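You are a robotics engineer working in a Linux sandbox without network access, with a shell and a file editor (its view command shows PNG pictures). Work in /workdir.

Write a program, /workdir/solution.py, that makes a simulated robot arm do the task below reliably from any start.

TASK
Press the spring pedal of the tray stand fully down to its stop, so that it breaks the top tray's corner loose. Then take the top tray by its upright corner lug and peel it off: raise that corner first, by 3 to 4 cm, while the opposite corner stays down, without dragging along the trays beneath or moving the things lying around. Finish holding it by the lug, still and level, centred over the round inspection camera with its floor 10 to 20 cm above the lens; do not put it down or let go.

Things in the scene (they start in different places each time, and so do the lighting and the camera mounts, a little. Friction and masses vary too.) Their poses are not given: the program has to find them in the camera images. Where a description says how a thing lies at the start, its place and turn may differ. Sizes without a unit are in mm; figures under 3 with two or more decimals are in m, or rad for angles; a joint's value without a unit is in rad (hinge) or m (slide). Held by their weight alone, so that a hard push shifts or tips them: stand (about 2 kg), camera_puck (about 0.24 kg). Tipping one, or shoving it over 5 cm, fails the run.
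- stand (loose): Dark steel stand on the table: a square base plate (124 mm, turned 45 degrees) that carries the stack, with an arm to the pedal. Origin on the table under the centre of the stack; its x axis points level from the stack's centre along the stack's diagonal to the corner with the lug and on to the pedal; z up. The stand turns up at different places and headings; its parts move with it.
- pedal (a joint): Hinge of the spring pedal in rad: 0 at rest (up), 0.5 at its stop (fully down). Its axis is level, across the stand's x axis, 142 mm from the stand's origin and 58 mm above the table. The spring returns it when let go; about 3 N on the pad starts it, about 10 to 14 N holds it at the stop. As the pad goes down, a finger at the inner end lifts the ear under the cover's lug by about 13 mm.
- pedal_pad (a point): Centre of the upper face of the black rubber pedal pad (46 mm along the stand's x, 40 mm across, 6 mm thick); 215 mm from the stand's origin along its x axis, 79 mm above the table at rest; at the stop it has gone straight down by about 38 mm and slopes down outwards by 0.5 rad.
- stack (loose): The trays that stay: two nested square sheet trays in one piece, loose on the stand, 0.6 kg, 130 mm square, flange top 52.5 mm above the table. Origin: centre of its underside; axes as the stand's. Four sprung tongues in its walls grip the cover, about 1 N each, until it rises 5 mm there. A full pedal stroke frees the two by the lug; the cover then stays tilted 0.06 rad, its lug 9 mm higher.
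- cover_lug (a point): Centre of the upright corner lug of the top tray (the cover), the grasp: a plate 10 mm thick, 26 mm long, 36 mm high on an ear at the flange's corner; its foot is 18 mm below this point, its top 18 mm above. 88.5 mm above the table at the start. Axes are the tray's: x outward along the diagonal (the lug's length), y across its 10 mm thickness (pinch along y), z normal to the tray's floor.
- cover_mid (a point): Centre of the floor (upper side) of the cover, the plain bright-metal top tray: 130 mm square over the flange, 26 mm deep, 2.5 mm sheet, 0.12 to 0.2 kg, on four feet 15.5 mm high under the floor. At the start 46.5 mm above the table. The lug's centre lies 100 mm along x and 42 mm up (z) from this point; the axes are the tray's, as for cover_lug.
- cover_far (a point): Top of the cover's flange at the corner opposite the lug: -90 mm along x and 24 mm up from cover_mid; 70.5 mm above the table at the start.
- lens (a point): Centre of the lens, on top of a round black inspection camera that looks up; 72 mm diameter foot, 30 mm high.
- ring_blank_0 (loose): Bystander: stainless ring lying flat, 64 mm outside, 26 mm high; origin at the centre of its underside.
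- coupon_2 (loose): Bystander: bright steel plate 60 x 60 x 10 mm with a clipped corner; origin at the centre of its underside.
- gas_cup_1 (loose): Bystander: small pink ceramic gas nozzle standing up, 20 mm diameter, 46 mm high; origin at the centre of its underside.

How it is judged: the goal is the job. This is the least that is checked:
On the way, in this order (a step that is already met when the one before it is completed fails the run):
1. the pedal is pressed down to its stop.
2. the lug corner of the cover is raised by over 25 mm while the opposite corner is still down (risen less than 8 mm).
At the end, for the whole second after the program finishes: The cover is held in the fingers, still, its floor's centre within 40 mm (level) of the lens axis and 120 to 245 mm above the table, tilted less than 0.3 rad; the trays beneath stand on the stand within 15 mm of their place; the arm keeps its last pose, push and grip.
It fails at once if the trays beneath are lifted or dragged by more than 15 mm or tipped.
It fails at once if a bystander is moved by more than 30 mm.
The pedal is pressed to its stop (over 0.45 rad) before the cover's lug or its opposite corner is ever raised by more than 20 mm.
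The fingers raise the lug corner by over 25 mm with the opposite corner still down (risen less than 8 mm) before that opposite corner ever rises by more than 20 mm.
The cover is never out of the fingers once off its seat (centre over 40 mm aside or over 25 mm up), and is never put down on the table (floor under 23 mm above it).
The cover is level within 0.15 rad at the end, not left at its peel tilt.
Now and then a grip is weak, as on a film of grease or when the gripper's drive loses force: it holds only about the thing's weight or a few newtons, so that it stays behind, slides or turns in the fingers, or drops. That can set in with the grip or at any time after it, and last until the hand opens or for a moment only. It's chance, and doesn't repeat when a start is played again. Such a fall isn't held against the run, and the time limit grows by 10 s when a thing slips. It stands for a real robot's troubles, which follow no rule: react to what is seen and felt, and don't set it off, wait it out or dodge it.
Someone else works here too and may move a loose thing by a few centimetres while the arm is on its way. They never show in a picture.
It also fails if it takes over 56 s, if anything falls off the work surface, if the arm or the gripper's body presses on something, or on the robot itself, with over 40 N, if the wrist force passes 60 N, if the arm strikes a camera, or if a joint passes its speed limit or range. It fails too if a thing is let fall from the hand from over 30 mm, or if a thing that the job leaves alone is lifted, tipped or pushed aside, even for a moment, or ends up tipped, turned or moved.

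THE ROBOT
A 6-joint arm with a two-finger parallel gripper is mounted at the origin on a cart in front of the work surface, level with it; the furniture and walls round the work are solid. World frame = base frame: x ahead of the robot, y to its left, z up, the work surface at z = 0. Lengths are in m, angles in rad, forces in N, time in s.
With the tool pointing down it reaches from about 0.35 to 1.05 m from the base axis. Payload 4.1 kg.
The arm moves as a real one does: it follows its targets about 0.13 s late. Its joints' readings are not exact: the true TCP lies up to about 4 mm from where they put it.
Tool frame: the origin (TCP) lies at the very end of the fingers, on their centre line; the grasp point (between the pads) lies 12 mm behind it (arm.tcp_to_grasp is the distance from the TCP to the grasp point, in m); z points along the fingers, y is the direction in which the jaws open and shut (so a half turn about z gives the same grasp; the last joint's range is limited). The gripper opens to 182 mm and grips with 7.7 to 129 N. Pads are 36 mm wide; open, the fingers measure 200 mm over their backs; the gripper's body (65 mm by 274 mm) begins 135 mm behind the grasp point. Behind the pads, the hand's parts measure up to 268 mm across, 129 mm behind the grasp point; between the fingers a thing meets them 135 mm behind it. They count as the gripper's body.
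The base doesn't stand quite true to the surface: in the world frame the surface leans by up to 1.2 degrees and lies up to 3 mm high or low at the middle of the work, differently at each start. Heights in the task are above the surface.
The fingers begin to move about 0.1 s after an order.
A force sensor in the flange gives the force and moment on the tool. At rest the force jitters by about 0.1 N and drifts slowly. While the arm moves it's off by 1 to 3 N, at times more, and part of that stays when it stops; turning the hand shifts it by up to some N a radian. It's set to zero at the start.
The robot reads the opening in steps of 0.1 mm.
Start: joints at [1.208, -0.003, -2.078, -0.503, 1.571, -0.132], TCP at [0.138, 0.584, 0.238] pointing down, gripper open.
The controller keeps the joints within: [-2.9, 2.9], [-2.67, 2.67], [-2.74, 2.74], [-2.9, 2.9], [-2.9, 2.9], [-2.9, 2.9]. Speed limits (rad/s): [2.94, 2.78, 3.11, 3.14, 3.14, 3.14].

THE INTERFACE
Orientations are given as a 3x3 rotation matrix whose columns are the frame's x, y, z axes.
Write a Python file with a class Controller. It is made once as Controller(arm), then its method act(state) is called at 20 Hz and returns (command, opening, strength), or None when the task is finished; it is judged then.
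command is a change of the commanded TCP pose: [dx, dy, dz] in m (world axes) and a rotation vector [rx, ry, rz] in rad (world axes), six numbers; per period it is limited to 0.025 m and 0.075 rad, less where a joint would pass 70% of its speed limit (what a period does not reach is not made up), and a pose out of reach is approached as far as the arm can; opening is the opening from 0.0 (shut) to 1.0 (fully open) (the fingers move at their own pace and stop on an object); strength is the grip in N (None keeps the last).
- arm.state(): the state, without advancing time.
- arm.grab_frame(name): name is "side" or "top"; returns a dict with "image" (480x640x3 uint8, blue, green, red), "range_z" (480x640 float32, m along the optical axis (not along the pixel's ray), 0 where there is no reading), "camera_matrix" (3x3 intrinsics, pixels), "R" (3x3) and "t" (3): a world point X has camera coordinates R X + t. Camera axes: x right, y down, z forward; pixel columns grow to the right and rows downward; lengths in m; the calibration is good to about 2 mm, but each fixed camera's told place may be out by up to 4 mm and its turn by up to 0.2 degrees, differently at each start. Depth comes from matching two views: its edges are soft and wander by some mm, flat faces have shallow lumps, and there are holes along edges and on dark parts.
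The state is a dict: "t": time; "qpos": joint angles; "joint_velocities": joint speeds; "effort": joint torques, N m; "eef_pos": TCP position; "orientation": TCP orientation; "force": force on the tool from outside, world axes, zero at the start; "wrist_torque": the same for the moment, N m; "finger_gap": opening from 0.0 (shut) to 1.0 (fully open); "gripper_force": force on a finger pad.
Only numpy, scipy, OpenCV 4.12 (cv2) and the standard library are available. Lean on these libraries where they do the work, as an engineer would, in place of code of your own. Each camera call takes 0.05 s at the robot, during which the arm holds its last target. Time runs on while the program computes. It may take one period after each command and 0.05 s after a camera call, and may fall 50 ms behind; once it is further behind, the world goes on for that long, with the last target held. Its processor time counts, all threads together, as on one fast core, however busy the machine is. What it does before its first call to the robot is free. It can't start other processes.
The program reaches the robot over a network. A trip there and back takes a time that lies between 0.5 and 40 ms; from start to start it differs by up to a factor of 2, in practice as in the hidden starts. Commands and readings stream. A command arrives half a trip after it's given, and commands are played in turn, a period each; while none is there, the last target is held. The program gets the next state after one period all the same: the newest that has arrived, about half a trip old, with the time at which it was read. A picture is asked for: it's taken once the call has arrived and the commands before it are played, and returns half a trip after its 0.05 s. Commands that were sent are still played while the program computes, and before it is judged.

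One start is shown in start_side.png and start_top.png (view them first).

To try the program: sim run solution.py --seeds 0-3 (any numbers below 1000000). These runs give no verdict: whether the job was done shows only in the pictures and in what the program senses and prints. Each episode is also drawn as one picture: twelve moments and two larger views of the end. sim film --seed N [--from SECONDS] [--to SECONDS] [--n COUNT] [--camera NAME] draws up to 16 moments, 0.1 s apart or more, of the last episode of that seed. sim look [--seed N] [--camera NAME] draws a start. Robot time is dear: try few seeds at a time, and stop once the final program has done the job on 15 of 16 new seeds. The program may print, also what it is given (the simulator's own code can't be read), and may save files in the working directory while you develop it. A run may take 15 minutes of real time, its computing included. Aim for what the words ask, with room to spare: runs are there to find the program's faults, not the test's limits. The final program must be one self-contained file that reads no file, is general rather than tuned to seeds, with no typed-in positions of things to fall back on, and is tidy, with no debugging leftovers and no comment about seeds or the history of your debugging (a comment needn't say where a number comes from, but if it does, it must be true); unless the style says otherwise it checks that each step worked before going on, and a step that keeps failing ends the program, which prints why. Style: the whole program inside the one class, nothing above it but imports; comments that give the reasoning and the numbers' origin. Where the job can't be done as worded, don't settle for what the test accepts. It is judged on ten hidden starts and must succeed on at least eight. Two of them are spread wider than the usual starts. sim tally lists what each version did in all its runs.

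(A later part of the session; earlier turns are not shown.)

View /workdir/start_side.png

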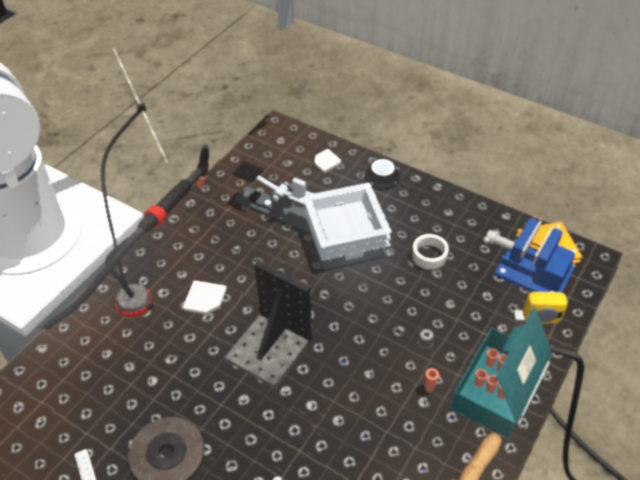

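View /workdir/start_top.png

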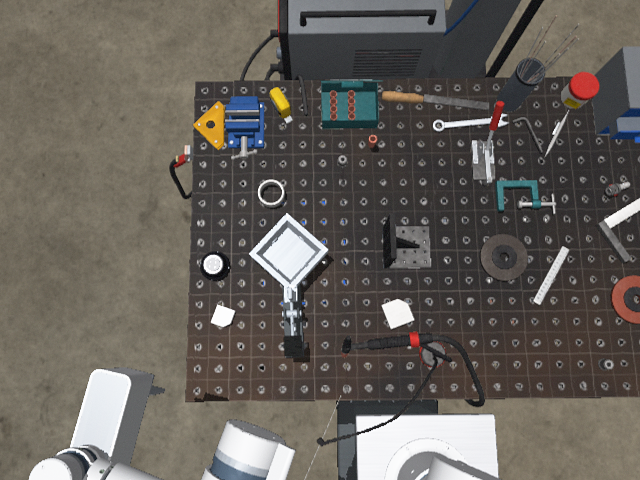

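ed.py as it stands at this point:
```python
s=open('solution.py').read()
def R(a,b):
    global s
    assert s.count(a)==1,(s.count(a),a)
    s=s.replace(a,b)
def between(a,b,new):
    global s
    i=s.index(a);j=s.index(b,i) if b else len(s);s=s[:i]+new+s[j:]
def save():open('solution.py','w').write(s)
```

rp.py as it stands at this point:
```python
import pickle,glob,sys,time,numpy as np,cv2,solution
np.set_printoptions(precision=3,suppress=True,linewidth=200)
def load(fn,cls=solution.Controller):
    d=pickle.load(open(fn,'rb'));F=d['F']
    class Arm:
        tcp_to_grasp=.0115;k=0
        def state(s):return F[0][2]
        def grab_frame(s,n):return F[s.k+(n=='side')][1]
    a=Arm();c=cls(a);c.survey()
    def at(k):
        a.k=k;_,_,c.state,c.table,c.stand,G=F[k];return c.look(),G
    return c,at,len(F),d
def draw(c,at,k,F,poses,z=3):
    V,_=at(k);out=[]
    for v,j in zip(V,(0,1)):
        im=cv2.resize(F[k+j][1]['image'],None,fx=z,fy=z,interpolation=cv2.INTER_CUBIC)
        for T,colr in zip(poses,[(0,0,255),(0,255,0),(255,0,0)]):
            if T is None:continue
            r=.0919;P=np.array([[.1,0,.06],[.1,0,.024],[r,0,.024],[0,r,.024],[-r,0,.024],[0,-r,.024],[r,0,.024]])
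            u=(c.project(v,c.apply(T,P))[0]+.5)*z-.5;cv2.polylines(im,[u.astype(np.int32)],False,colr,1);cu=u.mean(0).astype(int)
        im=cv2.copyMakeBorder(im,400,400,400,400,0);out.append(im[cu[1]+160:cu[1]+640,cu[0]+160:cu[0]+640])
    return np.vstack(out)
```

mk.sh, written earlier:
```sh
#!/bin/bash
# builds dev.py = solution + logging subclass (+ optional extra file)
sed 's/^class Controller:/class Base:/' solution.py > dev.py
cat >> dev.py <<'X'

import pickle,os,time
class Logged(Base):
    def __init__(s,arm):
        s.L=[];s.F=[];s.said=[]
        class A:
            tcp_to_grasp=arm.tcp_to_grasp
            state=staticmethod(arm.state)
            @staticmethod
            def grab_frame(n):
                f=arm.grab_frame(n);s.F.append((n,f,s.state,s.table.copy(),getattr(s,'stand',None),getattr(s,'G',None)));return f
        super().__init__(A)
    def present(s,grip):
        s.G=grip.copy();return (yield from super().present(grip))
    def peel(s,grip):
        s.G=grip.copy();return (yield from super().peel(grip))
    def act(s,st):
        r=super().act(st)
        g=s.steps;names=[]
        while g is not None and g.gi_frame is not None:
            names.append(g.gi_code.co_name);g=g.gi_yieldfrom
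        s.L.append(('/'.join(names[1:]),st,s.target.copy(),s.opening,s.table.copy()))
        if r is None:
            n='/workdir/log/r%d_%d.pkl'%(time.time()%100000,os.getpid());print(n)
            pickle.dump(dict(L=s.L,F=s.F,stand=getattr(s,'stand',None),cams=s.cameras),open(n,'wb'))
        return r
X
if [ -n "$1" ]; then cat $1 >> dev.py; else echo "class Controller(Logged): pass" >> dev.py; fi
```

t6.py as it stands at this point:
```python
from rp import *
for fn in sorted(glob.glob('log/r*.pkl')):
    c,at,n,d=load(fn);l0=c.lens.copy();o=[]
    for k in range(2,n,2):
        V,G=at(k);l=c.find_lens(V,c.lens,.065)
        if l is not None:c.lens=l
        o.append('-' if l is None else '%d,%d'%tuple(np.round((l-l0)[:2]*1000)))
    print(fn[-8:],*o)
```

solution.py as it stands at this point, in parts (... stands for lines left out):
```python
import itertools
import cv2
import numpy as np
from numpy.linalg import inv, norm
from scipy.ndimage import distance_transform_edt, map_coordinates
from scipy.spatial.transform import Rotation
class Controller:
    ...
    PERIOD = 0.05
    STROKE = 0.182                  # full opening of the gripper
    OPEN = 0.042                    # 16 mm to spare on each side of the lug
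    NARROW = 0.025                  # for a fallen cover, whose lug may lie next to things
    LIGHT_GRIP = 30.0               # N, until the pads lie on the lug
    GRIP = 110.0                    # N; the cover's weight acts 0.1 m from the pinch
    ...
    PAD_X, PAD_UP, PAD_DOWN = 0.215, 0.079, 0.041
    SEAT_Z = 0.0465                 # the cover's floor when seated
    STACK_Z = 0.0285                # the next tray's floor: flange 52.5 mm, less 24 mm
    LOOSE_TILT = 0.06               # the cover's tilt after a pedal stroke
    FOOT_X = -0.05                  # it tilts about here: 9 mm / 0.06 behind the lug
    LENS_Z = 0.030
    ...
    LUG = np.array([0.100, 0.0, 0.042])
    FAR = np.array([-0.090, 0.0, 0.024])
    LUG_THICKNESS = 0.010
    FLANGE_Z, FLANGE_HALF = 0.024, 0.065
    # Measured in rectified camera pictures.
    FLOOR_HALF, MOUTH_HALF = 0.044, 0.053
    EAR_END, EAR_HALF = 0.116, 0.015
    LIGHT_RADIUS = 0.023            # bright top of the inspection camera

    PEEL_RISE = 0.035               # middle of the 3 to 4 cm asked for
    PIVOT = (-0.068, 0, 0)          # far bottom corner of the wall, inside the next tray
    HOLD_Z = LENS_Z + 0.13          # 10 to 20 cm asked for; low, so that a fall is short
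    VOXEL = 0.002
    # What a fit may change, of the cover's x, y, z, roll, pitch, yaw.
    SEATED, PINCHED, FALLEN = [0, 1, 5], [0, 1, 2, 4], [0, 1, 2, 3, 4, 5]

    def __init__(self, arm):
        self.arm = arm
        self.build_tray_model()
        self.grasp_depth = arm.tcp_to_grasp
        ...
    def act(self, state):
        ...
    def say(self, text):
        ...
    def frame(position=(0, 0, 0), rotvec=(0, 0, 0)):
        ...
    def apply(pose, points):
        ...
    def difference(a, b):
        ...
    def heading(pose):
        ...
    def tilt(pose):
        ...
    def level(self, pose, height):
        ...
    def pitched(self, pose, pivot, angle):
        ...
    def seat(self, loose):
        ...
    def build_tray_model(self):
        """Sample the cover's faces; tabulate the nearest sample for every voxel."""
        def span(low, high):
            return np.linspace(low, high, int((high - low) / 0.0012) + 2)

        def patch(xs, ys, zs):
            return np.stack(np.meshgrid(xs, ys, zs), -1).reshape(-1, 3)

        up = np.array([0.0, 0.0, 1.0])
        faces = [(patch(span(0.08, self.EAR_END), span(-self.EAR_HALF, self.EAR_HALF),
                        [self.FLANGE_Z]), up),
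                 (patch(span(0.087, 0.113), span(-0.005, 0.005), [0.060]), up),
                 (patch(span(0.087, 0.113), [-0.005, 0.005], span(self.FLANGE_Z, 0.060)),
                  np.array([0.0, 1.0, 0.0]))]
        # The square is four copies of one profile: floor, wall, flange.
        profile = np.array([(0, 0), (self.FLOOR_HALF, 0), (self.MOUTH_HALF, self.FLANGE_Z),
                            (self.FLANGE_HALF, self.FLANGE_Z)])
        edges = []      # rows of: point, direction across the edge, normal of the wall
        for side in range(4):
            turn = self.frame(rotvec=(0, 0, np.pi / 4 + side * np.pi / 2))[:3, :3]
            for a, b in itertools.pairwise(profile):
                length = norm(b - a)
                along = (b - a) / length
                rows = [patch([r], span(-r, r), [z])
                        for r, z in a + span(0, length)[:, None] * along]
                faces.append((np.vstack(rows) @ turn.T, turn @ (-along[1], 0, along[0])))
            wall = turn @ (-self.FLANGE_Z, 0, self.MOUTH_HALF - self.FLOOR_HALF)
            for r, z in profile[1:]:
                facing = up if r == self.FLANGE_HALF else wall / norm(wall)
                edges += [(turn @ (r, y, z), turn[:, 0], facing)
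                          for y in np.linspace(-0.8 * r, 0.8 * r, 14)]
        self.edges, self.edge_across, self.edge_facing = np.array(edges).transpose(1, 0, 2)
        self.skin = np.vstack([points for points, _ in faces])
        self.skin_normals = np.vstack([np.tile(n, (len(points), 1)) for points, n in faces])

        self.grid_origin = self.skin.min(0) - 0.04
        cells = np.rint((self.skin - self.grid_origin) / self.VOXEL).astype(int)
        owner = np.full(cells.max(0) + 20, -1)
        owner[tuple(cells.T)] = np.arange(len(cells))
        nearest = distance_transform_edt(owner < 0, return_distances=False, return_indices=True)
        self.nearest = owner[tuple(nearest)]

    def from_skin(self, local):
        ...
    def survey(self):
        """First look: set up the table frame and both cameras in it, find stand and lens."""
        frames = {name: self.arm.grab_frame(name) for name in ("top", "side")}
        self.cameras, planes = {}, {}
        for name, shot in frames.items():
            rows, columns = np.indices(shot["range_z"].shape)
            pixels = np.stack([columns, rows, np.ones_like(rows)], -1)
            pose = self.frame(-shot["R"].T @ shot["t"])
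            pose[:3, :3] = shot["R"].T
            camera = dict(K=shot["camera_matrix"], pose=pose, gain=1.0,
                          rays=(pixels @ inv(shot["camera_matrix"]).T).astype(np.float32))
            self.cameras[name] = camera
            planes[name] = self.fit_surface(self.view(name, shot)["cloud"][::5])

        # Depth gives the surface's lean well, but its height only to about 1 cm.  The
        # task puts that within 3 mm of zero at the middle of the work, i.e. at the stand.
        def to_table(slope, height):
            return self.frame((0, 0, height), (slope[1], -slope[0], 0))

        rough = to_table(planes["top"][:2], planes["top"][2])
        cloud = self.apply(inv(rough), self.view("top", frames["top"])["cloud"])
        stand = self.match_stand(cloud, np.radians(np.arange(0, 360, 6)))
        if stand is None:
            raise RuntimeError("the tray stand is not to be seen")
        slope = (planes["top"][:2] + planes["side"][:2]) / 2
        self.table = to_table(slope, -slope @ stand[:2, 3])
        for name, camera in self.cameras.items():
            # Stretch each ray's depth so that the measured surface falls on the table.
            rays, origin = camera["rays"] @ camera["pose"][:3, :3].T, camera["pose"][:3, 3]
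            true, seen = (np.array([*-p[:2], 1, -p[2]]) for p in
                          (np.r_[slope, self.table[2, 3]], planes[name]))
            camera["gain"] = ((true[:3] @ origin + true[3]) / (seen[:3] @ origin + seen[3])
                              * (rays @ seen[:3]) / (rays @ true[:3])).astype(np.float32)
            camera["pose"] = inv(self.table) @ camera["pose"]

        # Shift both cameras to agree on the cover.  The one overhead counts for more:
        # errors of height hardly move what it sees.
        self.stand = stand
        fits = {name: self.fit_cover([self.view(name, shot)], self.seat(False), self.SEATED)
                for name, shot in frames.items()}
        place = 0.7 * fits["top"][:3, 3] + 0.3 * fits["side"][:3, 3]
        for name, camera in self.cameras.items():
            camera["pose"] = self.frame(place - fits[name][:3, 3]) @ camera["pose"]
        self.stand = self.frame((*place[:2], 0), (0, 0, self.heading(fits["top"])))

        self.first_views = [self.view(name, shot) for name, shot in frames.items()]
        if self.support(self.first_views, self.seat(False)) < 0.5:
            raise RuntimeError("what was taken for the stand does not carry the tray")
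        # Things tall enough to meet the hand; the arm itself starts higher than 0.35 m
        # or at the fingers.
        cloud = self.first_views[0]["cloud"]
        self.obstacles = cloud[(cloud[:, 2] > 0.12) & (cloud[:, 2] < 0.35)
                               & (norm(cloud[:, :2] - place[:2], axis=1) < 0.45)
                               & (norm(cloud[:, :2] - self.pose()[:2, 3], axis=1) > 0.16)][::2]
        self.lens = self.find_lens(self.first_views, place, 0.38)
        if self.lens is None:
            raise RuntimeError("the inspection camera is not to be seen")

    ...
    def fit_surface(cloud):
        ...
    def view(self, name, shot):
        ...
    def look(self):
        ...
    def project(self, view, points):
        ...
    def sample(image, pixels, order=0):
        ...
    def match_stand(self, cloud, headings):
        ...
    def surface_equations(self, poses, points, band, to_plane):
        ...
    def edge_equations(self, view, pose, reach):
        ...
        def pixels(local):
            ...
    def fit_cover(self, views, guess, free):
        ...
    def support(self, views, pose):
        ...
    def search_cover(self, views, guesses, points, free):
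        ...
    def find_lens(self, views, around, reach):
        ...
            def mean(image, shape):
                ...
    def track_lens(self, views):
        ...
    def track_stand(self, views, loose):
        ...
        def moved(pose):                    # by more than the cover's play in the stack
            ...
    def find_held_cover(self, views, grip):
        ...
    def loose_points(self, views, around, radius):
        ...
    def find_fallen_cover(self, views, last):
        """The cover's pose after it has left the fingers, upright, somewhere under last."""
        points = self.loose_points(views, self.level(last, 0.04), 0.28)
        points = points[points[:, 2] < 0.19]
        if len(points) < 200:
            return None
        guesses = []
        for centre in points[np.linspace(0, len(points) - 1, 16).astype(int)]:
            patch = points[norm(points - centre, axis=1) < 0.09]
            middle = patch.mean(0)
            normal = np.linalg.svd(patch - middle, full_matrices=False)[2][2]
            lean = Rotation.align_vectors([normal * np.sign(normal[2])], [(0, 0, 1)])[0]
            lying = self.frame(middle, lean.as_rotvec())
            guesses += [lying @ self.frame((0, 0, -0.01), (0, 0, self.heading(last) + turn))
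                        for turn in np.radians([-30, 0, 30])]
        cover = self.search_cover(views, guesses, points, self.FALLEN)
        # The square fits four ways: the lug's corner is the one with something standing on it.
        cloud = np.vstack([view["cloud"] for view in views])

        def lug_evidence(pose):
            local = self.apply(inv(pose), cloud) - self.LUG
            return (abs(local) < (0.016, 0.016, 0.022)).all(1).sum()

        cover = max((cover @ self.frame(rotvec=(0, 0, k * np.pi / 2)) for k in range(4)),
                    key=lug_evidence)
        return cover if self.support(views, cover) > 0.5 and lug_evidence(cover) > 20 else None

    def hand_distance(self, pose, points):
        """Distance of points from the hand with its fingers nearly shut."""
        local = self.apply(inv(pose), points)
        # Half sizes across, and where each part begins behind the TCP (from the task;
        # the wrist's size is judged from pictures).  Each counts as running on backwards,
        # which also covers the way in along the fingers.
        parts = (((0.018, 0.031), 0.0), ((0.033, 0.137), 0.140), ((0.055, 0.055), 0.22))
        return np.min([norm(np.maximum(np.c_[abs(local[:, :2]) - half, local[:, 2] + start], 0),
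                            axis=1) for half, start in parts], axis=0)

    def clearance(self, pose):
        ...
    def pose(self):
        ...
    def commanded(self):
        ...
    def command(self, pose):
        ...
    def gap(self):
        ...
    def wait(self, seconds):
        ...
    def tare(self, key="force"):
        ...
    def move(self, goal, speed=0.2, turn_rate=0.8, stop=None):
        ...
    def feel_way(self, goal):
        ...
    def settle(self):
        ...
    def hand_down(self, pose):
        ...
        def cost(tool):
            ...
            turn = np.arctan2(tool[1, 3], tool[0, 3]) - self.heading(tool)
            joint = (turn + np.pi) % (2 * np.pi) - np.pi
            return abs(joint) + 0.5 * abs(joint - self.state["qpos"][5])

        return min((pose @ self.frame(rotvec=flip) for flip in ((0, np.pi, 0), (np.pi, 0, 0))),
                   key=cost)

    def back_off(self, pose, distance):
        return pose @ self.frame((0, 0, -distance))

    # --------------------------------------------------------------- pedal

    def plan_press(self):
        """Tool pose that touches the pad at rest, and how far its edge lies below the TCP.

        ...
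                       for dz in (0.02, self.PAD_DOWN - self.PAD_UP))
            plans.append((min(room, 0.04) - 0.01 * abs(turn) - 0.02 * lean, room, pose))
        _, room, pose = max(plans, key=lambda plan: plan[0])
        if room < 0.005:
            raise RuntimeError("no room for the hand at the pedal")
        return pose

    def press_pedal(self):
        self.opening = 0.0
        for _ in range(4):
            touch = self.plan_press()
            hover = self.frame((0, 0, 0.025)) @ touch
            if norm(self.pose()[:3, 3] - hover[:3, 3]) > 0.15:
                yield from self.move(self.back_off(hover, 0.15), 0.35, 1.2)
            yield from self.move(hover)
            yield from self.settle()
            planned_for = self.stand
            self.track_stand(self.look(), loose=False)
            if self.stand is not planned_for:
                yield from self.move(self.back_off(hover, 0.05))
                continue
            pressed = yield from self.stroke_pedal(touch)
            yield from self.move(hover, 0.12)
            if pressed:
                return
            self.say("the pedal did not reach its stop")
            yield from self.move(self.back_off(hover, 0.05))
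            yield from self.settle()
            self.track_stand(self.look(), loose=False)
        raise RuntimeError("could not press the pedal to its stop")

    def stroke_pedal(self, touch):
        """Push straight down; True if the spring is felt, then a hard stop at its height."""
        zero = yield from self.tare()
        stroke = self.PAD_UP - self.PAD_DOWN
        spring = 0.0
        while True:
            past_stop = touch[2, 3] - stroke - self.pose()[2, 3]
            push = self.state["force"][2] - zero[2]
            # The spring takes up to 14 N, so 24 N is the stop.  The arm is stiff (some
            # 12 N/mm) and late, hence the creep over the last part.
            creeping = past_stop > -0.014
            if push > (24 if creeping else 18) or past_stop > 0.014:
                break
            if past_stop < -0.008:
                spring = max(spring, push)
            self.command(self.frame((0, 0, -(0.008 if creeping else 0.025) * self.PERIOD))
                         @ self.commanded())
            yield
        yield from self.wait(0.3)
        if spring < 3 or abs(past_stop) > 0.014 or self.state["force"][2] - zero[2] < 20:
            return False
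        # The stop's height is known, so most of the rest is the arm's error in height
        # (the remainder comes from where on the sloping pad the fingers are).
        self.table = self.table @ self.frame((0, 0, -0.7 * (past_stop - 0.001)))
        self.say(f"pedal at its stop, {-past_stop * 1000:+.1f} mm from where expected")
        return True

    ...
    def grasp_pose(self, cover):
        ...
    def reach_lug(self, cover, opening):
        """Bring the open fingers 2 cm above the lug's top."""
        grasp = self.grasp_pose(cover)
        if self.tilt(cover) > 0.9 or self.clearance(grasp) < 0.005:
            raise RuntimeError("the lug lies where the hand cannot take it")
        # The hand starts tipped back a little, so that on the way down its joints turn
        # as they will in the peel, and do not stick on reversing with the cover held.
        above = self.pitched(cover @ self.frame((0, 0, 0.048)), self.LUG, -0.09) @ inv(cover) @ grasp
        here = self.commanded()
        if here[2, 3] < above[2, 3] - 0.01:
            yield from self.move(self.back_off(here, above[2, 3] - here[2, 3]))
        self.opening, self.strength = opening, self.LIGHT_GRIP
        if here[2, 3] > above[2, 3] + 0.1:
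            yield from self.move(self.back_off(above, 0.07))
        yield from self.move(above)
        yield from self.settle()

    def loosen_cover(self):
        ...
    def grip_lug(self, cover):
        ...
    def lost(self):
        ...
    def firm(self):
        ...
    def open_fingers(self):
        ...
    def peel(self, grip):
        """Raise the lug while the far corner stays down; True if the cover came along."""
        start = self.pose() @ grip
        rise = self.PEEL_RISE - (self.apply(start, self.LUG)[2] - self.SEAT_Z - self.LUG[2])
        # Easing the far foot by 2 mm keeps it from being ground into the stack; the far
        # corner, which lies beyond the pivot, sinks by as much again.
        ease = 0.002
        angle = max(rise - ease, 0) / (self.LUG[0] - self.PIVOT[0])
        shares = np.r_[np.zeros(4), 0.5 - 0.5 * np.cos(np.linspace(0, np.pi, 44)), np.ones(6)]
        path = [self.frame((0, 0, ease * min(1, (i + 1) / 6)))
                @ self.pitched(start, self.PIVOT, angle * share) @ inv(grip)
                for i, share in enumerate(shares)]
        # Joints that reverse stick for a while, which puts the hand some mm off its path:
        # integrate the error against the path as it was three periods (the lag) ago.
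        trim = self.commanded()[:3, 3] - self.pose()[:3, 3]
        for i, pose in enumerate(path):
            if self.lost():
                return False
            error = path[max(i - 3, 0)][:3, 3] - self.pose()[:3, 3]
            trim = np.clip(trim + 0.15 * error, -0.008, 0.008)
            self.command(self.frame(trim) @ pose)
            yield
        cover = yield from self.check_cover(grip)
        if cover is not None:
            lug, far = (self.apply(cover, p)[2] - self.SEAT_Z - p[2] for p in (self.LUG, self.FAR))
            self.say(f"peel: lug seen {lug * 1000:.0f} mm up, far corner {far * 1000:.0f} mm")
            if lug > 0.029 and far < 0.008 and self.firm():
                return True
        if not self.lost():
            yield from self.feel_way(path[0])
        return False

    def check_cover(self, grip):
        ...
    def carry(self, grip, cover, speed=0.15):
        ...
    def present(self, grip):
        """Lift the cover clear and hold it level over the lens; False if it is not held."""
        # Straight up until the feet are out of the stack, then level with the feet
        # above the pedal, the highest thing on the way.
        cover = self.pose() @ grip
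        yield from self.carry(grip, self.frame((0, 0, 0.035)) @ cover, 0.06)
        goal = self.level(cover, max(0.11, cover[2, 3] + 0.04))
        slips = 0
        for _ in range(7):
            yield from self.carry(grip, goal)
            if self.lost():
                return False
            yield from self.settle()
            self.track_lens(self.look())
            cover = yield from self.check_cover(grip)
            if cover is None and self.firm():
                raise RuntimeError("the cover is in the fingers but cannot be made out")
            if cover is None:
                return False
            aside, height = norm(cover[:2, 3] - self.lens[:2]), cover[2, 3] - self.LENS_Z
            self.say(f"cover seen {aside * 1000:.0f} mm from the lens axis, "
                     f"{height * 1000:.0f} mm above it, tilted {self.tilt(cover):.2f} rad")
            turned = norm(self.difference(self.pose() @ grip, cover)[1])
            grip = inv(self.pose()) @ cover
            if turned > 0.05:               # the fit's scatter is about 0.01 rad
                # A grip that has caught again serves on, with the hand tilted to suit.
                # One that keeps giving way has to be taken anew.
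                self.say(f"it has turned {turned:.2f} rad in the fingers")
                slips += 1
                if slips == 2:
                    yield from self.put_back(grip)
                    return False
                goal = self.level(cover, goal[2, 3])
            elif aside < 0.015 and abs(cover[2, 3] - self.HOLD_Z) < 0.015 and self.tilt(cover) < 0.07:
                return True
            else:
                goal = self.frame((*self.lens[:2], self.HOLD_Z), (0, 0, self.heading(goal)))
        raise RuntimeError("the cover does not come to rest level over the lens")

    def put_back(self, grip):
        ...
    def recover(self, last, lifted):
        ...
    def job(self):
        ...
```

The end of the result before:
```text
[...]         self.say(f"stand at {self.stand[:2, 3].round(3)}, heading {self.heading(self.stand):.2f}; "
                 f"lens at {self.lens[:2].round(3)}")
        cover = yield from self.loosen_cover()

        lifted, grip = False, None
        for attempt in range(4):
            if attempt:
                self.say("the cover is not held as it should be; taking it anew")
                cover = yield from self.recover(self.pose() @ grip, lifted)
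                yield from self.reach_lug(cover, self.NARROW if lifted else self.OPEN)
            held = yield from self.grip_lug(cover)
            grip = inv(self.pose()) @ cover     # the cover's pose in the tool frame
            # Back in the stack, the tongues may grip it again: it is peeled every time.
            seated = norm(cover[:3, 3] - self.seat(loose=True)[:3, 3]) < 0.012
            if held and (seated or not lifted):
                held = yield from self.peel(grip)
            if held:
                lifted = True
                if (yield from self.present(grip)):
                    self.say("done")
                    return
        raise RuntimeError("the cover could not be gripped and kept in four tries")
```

```bash
cd /workdir; python3 - <<'E'
from ed import *
between('        # The square fits four ways','    def hand_distance','''
        # The square fits four ways: the lug's corner is the one with something standing
        # on it.  A short fall seldom spins the cover, so in doubt it is the same as before.
        def lug_evidence(pose):
            local = self.apply(inv(pose), points) - self.LUG
            standing = (abs(local) < (0.016, 0.016, 0.022)).all(1).sum()
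            return standing + 30 * np.cos(self.heading(pose) - self.heading(last))

        cover = max((cover @ self.frame(rotvec=(0, 0, k * np.pi / 2)) for k in range(4)),
                    key=lug_evidence)
        return cover if self.support(views, cover) > 0.5 else None

''')
R('''        # Straight up until the feet are out of the stack, then level with the feet
        # above the pedal, the highest thing on the way.
''','''        # Straight up until the feet are out of the stack.  Then level, so high that they
        # would pass over the stack even if the cover drooped 0.45 rad in the fingers.
''')
R('max(0.11, cover[2, 3] + 0.04)','max(0.135, cover[2, 3] + 0.04)')
R('''            if lug > 0.029 and far < 0.008 and self.firm():
''','''            far_rise = (self.apply(cover, self.FAR) - self.apply(start, self.FAR))[2]
            if lug > 0.029 and far_rise < 0.008 and self.firm():
''')
R('''            elif aside < 0.015 and abs(cover[2, 3] - self.HOLD_Z) < 0.015 and self.tilt(cover) < 0.07:
''','''            elif max(aside, abs(cover[2, 3] - self.HOLD_Z)) < 0.015 and self.tilt(cover) < 0.07:
''')
R('''        above = self.pitched(cover @ self.frame((0, 0, 0.048)), self.LUG, -0.09) @ inv(cover) @ grasp
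''','''        raised = self.pitched(cover @ self.frame((0, 0, 0.048)), self.LUG, -0.09)
        above = raised @ inv(cover) @ grasp
''')
R('12 N/mm','10 N/mm')
R('''        # The stop's height is known, so most of the rest is the arm's error in height
        # (the remainder comes from where on the sloping pad the fingers are).
''','''        # The stop's height is known, so a miss (less 1 mm of give) is mostly the arm's
        # error in height; the rest comes from where on the sloping pad the fingers are.
''')
R('''        up = np.array([0.0, 0.0, 1.0])
''','''        # Faces as (points, normal): first the ear and the 26 x 10 x 36 mm lug on it.
        up = np.array([0.0, 0.0, 1.0])
''')
R('''        # Depth gives the surface's lean well, but its height only to about 1 cm.  The
        # task puts that within 3 mm of zero at the middle of the work, i.e. at the stand.
        def to_table''','''        def to_table''')
R('''        slope = (planes["top"]''','''        # Depth gives the surface's lean well, but its height only to about 1 cm.  The
        # task puts that within 3 mm of zero at the middle of the work, taken as the stand.
        slope = (planes["top"]''')
R('''        # Things tall enough to meet the hand; the arm itself starts higher than 0.35 m
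        # or at the fingers.
''','''        # Things tall enough to meet the hand.  The arm is left out: only its fingers
        # start lower than 0.35 m.
''')
R('''        rough = to_table(''','''        # Heights above the plane that the top camera sees do for a first search.
        rough = to_table(''')
R('''    def press_pedal(self):
''','''    def press_pedal(self):
        """Press with shut fingers, after a second look from just above the pad."""
''')
R('''    def back_off(self, pose, distance):
''','''    def back_off(self, pose, distance):
        """The tool pose drawn back along its fingers."""
''')
R('''    PIVOT = (-0.068, 0, 0)          # far bottom corner of the wall, inside the next tray''','''    PIVOT = (-0.068, 0, 0)          # at the wall's far bottom corner, inside the next tray''')
R('''    VOXEL = 0.002
''','''    VOXEL = 0.002                   # cell of the tray model's look-up table
''')
save()
E
cat > t8.py <<'E'
from rp import *
for fn in sorted(glob.glob('log/r*.pkl')):
    d=pickle.load(open(fn,'rb'));F=d['F']
    ks=[k for k in range(2,len(F),2) if F[k][2]['finger_gap']>.2 and F[k][2]['eef_pos'][2]>.26]
    if not ks:continue
    c,at,n,d=load(fn);V,G=at(ks[0]);T=c.find_fallen_cover(V,c.frame(c.pose()[:3,3]+c.stand[:3,0]*-.17-(0,0,.15),(0,0,c.heading(c.stand))))
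    P=c.loose_points(V,T,.2)
    print(fn,T[:3,3],'%.2f'%(c.heading(T)-c.heading(c.stand)),[int((abs(c.apply(np.linalg.inv(T@c.frame(rotvec=(0,0,k*np.pi/2))),P)-c.LUG)<(.016,.016,.022)).all(1).sum()) for k in range(4)])
E
OMP_NUM_THREADS=1 python3 t8.py; awk 'length>100' solution.py; sim run solution.py --seeds 100-107
```

```text
log/r18102_1453.pkl [0.585 0.246 0.051] -0.02 [149, 0, 0, 2]
log/r18112_1448.pkl [0.524 0.248 0.049] 0.00 [157, 2, 2, 0]
log/r18144_1488.pkl [0.578 0.234 0.05 ] 0.00 [134, 0, 1, 0]
log/r18383_1667.pkl [0.59  0.267 0.052] 0.01 [113, 0, 0, 0]
log/r18396_1665.pkl [0.535 0.274 0.051] -0.06 [129, 0, 2, 1]
log/r18615_1839.pkl [0.456 0.409 0.029] -0.15 [109, 34, 0, 0]
log/r18618_1841.pkl [0.497 0.405 0.033] 0.09 [188, 13, 0, 0]
log/r18632_1837.pkl [0.445 0.414 0.029] -5.89 [155, 0, 0, 0]
log/r18968_2036.pkl [0.439 0.421 0.033] -5.59 [119, 0, 0, 1]
log/r19042_2057.pkl [0.517 0.45  0.018] -5.68 [180, 8, 0, 0]
log/r19043_2059.pkl [0.541 0.256 0.054] 0.09 [126, 0, 0, 0]
                place = corner + (np.array(np.unravel_index(score.argmax(), score.shape)) + 0.5) * cell
seed 100: ran (26.09 s, 1.88 s of it while the program computed)
  peaks (forces smoothed over 0.04 s; joint_speed as a share of its limit): {'wrist_N': 32.93, 'joint_speed': 0.23}
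  printed:
      0.0 s  stand at [0.573 0.277], heading 2.67; lens at [0.559 0.439]
     10.3 s  pedal at its stop, -1.5 mm from where expected
     12.9 s  the cover stands tilted by 0.07 rad
     20.2 s  peel: lug seen 34 mm up, far corner -2 mm
     22.5 s  cover seen 167 mm from the lens axis, 106 mm above it, tilted 0.00 rad
     24.8 s  cover seen 1 mm from the lens axis, 131 mm above it, tilted 0.00 rad
     24.8 s  done
seed 101: ran (26.61 s, 1.93 s of it while the program computed)
  peaks (forces smoothed over 0.04 s; joint_speed as a share of its limit): {'wrist_N': 37.39, 'joint_speed': 0.24}
  printed:
      0.0 s  stand at [0.651 0.218], heading 3.09; lens at [0.487 0.374]
      9.7 s  pedal at its stop, -0.6 mm from where expected
     12.3 s  the cover stands tilted by 0.06 rad
     19.8 s  peel: lug seen 34 mm up, far corner -5 mm
     22.3 s  cover seen 227 mm from the lens axis, 106 mm above it, tilted 0.00 rad
     25.3 s  cover seen 2 mm from the lens axis, 129 mm above it, tilted 0.00 rad
     25.3 s  done
seed 102: ran (39.28 s, 2.31 s of it while the program computed)
  peaks (forces smoothed over 0.04 s; joint_speed as a share of its limit): {'wrist_N': 34.19, 'joint_speed': 0.26}; upsets: ['camera_puck was moved 26 mm at 4.5 s']
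  printed:
      0.0 s  stand at [0.583 0.216], heading 2.87; lens at [0.503 0.446]
      9.9 s  pedal at its stop, -2.8 mm from where expected
     12.5 s  lens now at [0.478 0.455]
     12.5 s  the cover stands tilted by 0.06 rad
     20.0 s  peel: lug seen 33 mm up, far corner -9 mm
     20.8 s  the cover is not held as it should be; taking it anew
     23.2 s  cover found at [0.582 0.22  0.053], tilted 0.10 rad
     32.4 s  peel: lug seen 33 mm up, far corner 2 mm
     34.7 s  cover seen 259 mm from the lens axis, 104 mm above it, tilted 0.01 rad
     38.0 s  cover seen 2 mm from the lens axis, 130 mm above it, tilted 0.01 rad
     38.0 s  done
seed 103: ran (27.17 s, 2.09 s of it while the program computed)
  peaks (forces smoothed over 0.04 s; joint_speed as a share of its limit): {'wrist_N': 34.49, 'joint_speed': 0.25}; upsets: ['camera_puck was moved 18 mm at 11.9 s']
  printed:
      0.0 s  stand at [0.563 0.296], heading -3.00; lens at [0.497 0.482]
     10.0 s  pedal at its stop, -5.5 mm from where expected
     12.9 s  lens now at [0.496 0.467]
     12.9 s  the cover stands tilted by 0.07 rad
     20.8 s  peel: lug seen 35 mm up, far corner -4 mm
     23.4 s  cover seen 178 mm from the lens axis, 107 mm above it, tilted 0.01 rad
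     25.9 s  cover seen 1 mm from the lens axis, 132 mm above it, tilted 0.00 rad
     25.9 s  done
seed 104: ran (26.99 s, 1.81 s of it while the program computed)
  peaks (forces smoothed over 0.04 s; joint_speed as a share of its limit): {'wrist_N': 32.69, 'joint_speed': 0.24}
  printed:
      0.0 s  stand at [0.586 0.214], heading 2.74; lens at [0.568 0.442]
     10.4 s  pedal at its stop, -6.4 mm from where expected
     13.1 s  the cover stands tilted by 0.07 rad
     20.4 s  peel: lug seen 35 mm up, far corner -3 mm
     22.8 s  cover seen 230 mm from the lens axis, 106 mm above it, tilted 0.01 rad
     25.7 s  cover seen 2 mm from the lens axis, 131 mm above it, tilted 0.01 rad
     25.7 s  done
seed 105: ran (25.83 s, 2.0 s of it while the program computed)
  peaks (forces smoothed over 0.04 s; joint_speed as a share of its limit): {'wrist_N': 31.41, 'joint_speed': 0.25}; upsets: ['camera_puck was moved 29 mm at 11.4 s']
  printed:
      0.0 s  stand at [0.561 0.285], heading 3.02; lens at [0.511 0.435]
      9.3 s  pedal at its stop, +1.2 mm from where expected
     12.1 s  lens now at [0.534 0.454]
     12.1 s  the cover stands tilted by 0.07 rad
     19.6 s  peel: lug seen 35 mm up, far corner -8 mm
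     22.2 s  cover seen 169 mm from the lens axis, 103 mm above it, tilted 0.03 rad
     24.5 s  cover seen 1 mm from the lens axis, 131 mm above it, tilted 0.01 rad
     24.5 s  done
seed 106: ran (29.75 s, 1.95 s of it while the program computed)
  peaks (forces smoothed over 0.04 s; joint_speed as a share of its limit): {'wrist_N': 37.18, 'joint_speed': 0.25}
  printed:
      0.0 s  stand at [0.657 0.19 ], heading 2.99; lens at [0.535 0.468]
      9.8 s  pedal at its stop, -1.5 mm from where expected
     12.4 s  the cover stands tilted by 0.04 rad
     16.3 s  lug felt -2.0 mm aside
     18.0 s  the grip reaches only 24 N; gripping anew
     22.0 s  peel: lug seen 31 mm up, far corner 0 mm
     24.7 s  cover seen 304 mm from the lens axis, 106 mm above it, tilted 0.01 rad
     28.4 s  cover seen 3 mm from the lens axis, 131 mm above it, tilted 0.02 rad
     28.4 s  done
seed 107: ran (26.47 s, 1.97 s of it while the program computed)
  peaks (forces smoothed over 0.04 s; joint_speed as a share of its limit): {'wrist_N': 34.84, 'joint_speed': 0.25}
  printed:
      0.0 s  stand at [0.601 0.243], heading -3.09; lens at [0.493 0.417]
      9.7 s  pedal at its stop, -1.7 mm from where expected
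     12.3 s  the cover stands tilted by 0.06 rad
     19.6 s  peel: lug seen 34 mm up, far corner -4 mm
     22.3 s  cover seen 207 mm from the lens axis, 106 mm above it, tilted 0.00 rad
     25.2 s  cover seen 2 mm from the lens axis, 130 mm above it, tilted 0.00 rad
     25.2 s  done
seed 100 drawn, picture: /workdir/pics/film_53_100.png
seed 101 drawn, picture: /workdir/pics/film_53_101.png
seed 102 drawn, picture: /workdir/pics/film_53_102.png
seed 103 drawn, picture: /workdir/pics/film_53_103.png
seed 104 drawn, picture: /workdir/pics/film_53_104.png
seed 105 drawn, picture: /workdir/pics/film_53_105.png
seed 106 drawn, picture: /workdir/pics/film_53_106.png
seed 107 drawn, picture: /workdir/pics/film_53_107.png
8 run
```

```bash
cd /workdir; sim run solution.py --seeds 108-115; sim tally | tail -3; python3 - <<'E'
import cv2,glob,numpy as np
for j,rng in enumerate((range(100,108),range(108,116))):
    ims=[]
    for s in rng:
        im=cv2.imread(sorted(glob.glob(f'pics/film_*_{s}.png'))[-1])[675:]
        a=np.vstack([im[60:380,60:460],im[0:320,700:1100]]);cv2.putText(a,str(s),(5,25),0,.8,(0,255,255),2);ims.append(a)
    cv2.imwrite(f'end{j}.png',np.vstack([np.hstack(ims[:4]),np.hstack(ims[4:])]))
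E
```

View /workdir/end0.png

View /workdir/end1.png

```text
seed 108: ran (26.36 s, 2.06 s of it while the program computed)
  peaks (forces smoothed over 0.04 s; joint_speed as a share of its limit): {'wrist_N': 34.41, 'joint_speed': 0.21}; upsets: ['camera_puck was moved 27 mm at 4.6 s']
  printed:
      0.0 s  stand at [0.64  0.256], heading 2.91; lens at [0.534 0.484]
      9.3 s  pedal at its stop, +3.7 mm from where expected
     11.9 s  lens now at [0.519 0.461]
     11.9 s  the cover stands tilted by 0.06 rad
     19.3 s  peel: lug seen 33 mm up, far corner -9 mm
     21.9 s  cover seen 238 mm from the lens axis, 104 mm above it, tilted 0.03 rad
     25.1 s  cover seen 0 mm from the lens axis, 131 mm above it, tilted 0.00 rad
     25.1 s  done
seed 109: ran (26.39 s, 1.92 s of it while the program computed)
  peaks (forces smoothed over 0.04 s; joint_speed as a share of its limit): {'wrist_N': 31.72, 'joint_speed': 0.22}
  printed:
      0.0 s  stand at [0.632 0.222], heading 2.89; lens at [0.56  0.366]
      9.4 s  pedal at its stop, +2.4 mm from where expected
     12.0 s  the cover stands tilted by 0.07 rad
     15.6 s  lug felt -3.2 mm aside
     20.3 s  peel: lug seen 33 mm up, far corner -6 mm
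     22.9 s  cover seen 160 mm from the lens axis, 106 mm above it, tilted 0.01 rad
     25.1 s  cover seen 1 mm from the lens axis, 131 mm above it, tilted 0.00 rad
     25.1 s  done
seed 110: ran (26.69 s, 1.96 s of it while the program computed)
  peaks (forces smoothed over 0.04 s; joint_speed as a share of its limit): {'wrist_N': 36.38, 'joint_speed': 0.25}
  printed:
      0.0 s  stand at [0.61  0.205], heading 3.02; lens at [0.474 0.357]
      9.9 s  pedal at its stop, -3.4 mm from where expected
     12.5 s  the cover stands tilted by 0.05 rad
     20.0 s  peel: lug seen 31 mm up, far corner -8 mm
     22.7 s  cover seen 204 mm from the lens axis, 107 mm above it, tilted 0.02 rad
     25.4 s  cover seen 2 mm from the lens axis, 130 mm above it, tilted 0.01 rad
     25.4 s  done
seed 111: ran (26.95 s, 2.01 s of it while the program computed)
  peaks (forces smoothed over 0.04 s; joint_speed as a share of its limit): {'wrist_N': 33.84, 'joint_speed': 0.26}
  printed:
      0.0 s  stand at [0.57  0.238], heading 3.13; lens at [0.492 0.43 ]
      9.7 s  pedal at its stop, -0.5 mm from where expected
     12.7 s  the cover stands tilted by 0.07 rad
     20.1 s  peel: lug seen 34 mm up, far corner -5 mm
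     22.4 s  lens now at [0.489 0.439]
     22.7 s  cover seen 219 mm from the lens axis, 107 mm above it, tilted 0.01 rad
     25.3 s  lens now at [0.488 0.43 ]
     25.6 s  cover seen 9 mm from the lens axis, 131 mm above it, tilted 0.00 rad
     25.6 s  done
seed 112: ran (25.32 s, 1.18 s of it while the program computed)
  peaks (forces smoothed over 0.04 s; joint_speed as a share of its limit): {'wrist_N': 30.85, 'joint_speed': 0.24}
  printed:
      0.0 s  stand at [0.578 0.269], heading 2.65; lens at [0.58  0.413]
      9.7 s  pedal at its stop, -2.9 mm from where expected
     12.3 s  the cover stands tilted by 0.06 rad
     19.6 s  peel: lug seen 34 mm up, far corner -3 mm
     22.0 s  cover seen 143 mm from the lens axis, 106 mm above it, tilted 0.01 rad
     24.0 s  cover seen 1 mm from the lens axis, 131 mm above it, tilted 0.01 rad
     24.0 s  done
seed 113: ran (28.69 s, 2.4 s of it while the program computed)
  peaks (forces smoothed over 0.04 s; joint_speed as a share of its limit): {'wrist_N': 33.62, 'joint_speed': 0.25}
  printed:
      0.0 s  stand at [0.586 0.261], heading 3.10; lens at [0.484 0.471]
      9.3 s  pedal at its stop, +1.7 mm from where expected
     11.9 s  the cover stands tilted by 0.06 rad
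     16.4 s  the grip reaches only 8 N; gripping anew
     20.5 s  peel: lug seen 34 mm up, far corner -6 mm
     23.2 s  cover seen 231 mm from the lens axis, 92 mm above it, tilted 0.14 rad
     23.2 s  it has turned 0.14 rad in the fingers
     24.4 s  cover seen 230 mm from the lens axis, 105 mm above it, tilted 0.00 rad
     27.4 s  cover seen 1 mm from the lens axis, 131 mm above it, tilted 0.00 rad
     27.4 s  done
seed 114: ran (27.02 s, 1.56 s of it while the program computed)
  peaks (forces smoothed over 0.04 s; joint_speed as a share of its limit): {'wrist_N': 34.45, 'joint_speed': 0.25}
  printed:
      0.0 s  stand at [0.615 0.216], heading -3.11; lens at [0.497 0.422]
      9.9 s  pedal at its stop, -4.8 mm from where expected
     12.5 s  the cover stands tilted by 0.07 rad
     20.0 s  peel: lug seen 33 mm up, far corner -6 mm
     22.7 s  cover seen 238 mm from the lens axis, 107 mm above it, tilted 0.01 rad
     25.7 s  cover seen 1 mm from the lens axis, 131 mm above it, tilted 0.00 rad
     25.7 s  done
seed 115: ran (26.96 s, 1.76 s of it while the program computed)
  peaks (forces smoothed over 0.04 s; joint_speed as a share of its limit): {'wrist_N': 32.87, 'joint_speed': 0.25}
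  printed:
      0.0 s  stand at [0.609 0.205], heading -3.03; lens at [0.505 0.391]
     10.2 s  pedal at its stop, -2.7 mm from where expected
     12.8 s  the cover stands tilted by 0.06 rad
     20.2 s  peel: lug seen 32 mm up, far corner -6 mm
     22.9 s  cover seen 213 mm from the lens axis, 106 mm above it, tilted 0.00 rad
     25.6 s  cover seen 2 mm from the lens axis, 131 mm above it, tilted 0.00 rad
     25.6 s  done
seed 108 drawn, picture: /workdir/pics/film_61_108.png
seed 109 drawn, picture: /workdir/pics/film_61_109.png
seed 110 drawn, picture: /workdir/pics/film_61_110.png
seed 111 drawn, picture: /workdir/pics/film_61_111.png
seed 112 drawn, picture: /workdir/pics/film_61_112.png
seed 113 drawn, picture: /workdir/pics/film_61_113.png
seed 114 drawn, picture: /workdir/pics/film_61_114.png
seed 115 drawn, picture: /workdir/pics/film_61_115.png
8 run
version 7, dev.py: 2 runs, on seeds 26-27; peak wrist force 36 N, highest fall 0 mm, largest shift of a thing to be left alone 2 mm
version 8, dev.py: 4 runs, on seeds 22,28-30; peak wrist force 33 N, highest fall 50 mm, largest shift of a thing to be left alone 7 mm
version 9, solution.py as it stands: 16 runs, on seeds 100-115; peak wrist force 37 N, highest fall 0 mm, largest shift of a thing to be left alone 6 mm
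```

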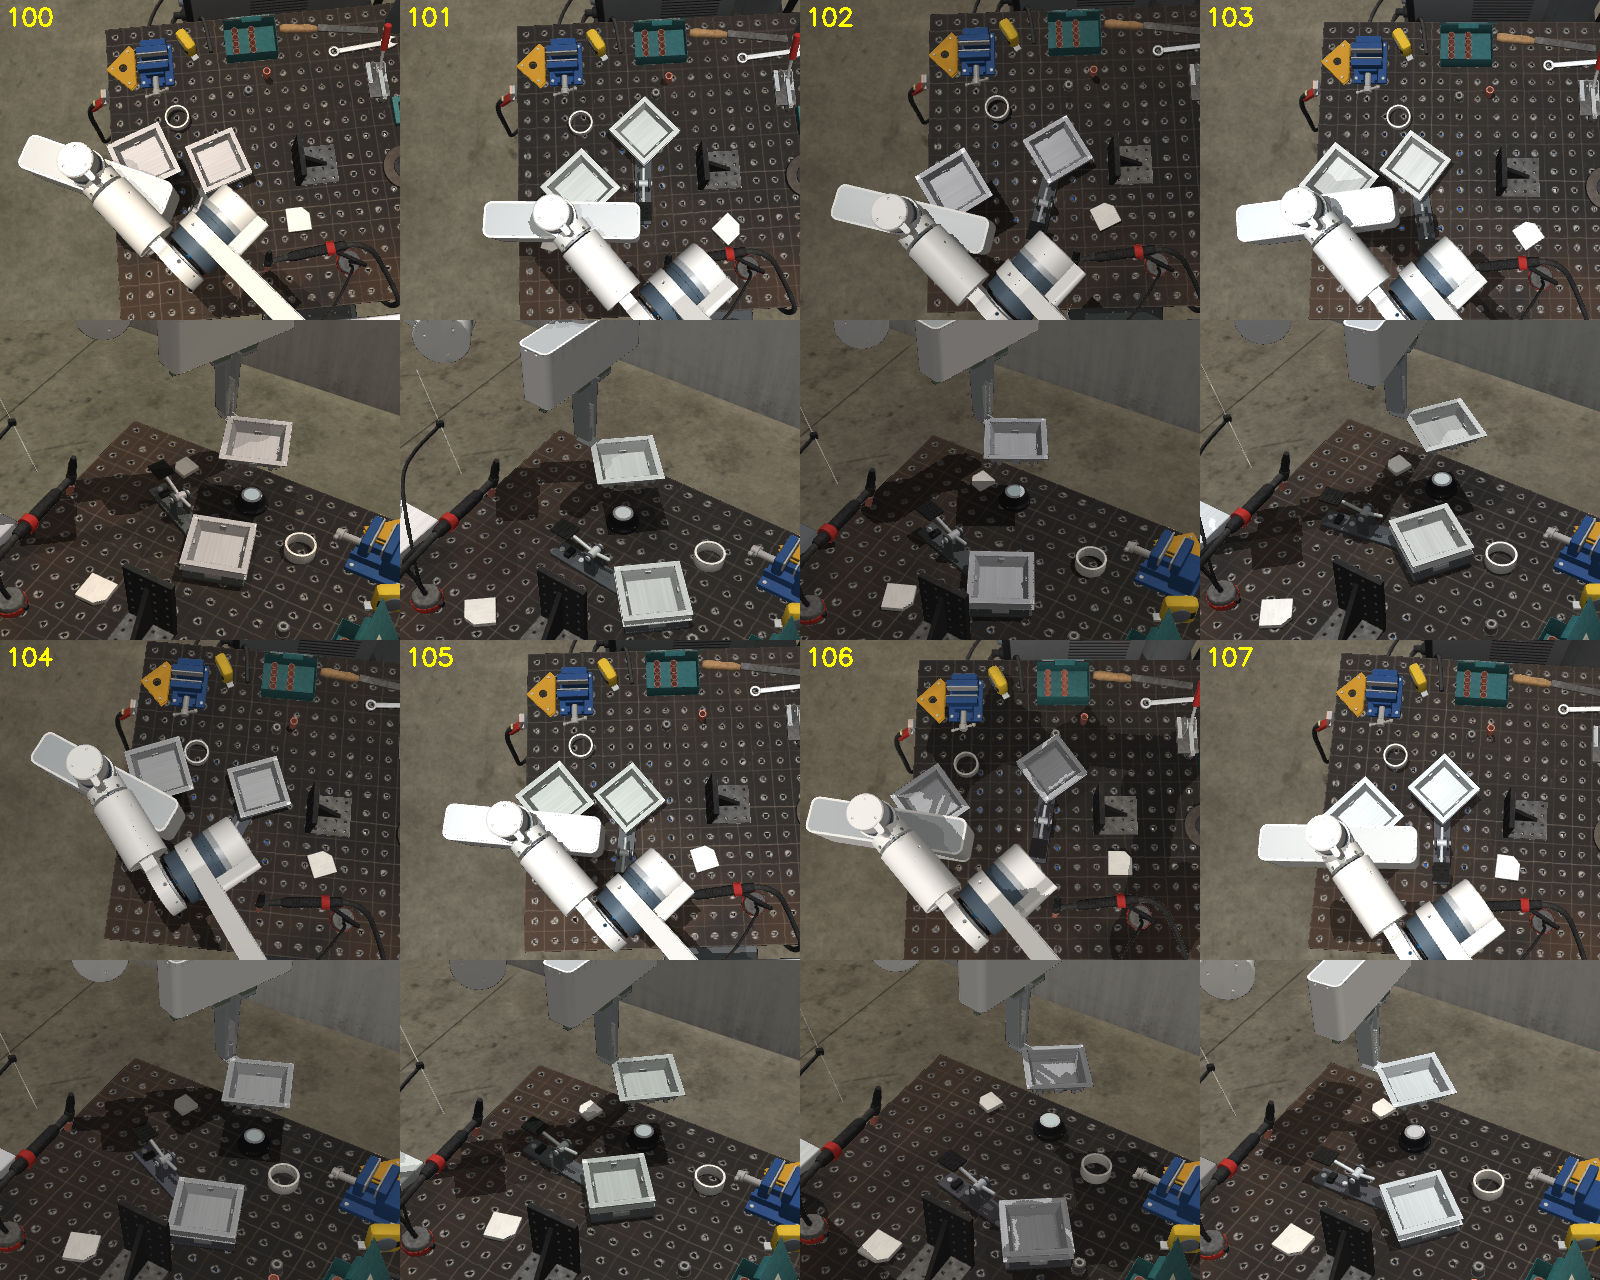

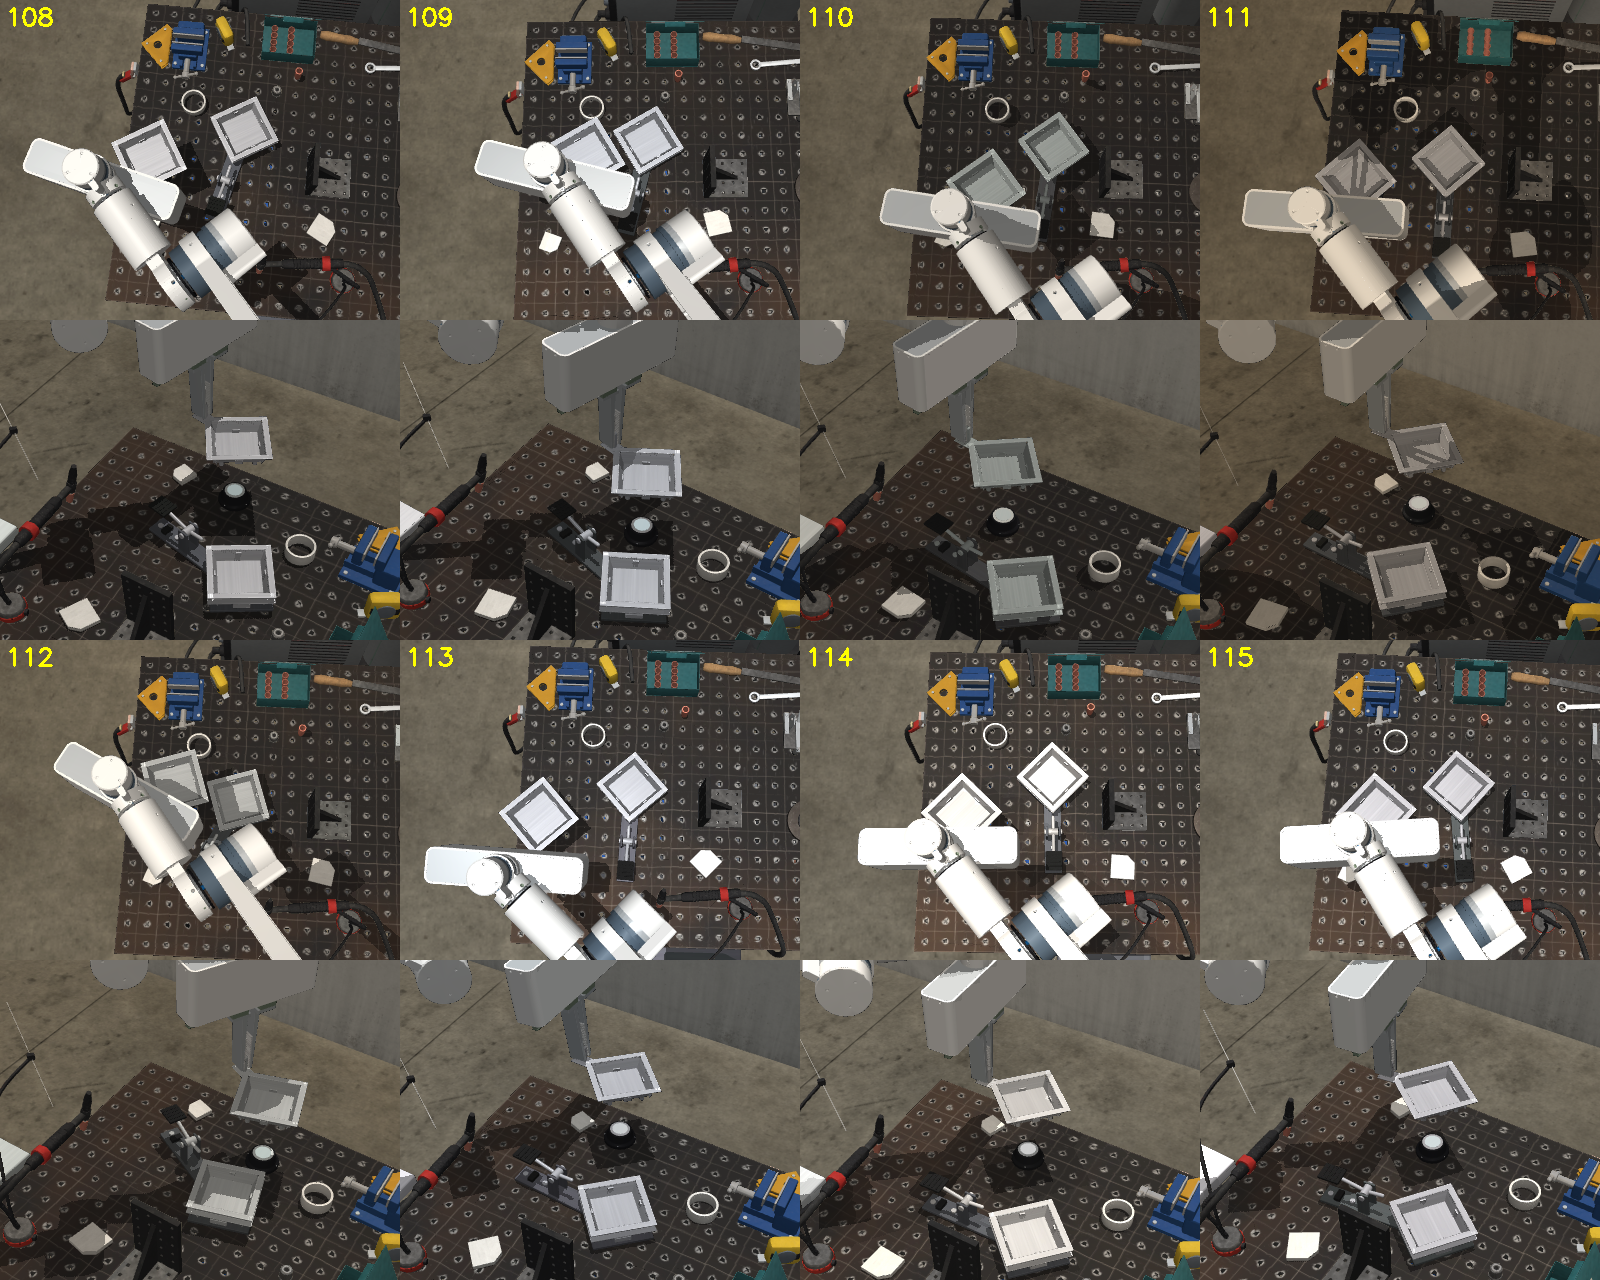

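```bash
cd /workdir; rm -rf data log cnt __pycache__ a.png b.png m_*.png end?.png cap.py dev.py ed.py inj*.py l.py l?.py mk.sh p1.py proto.py rp.py t?.py u.py v*.py; ls; sim tally | tail -1
```

```text
pics
solution.py
start_side.png
start_top.png
version 9, solution.py as it stands: 16 runs, on seeds 100-115; peak wrist force 37 N, highest fall 0 mm, largest shift of a thing to be left alone 6 mm
```

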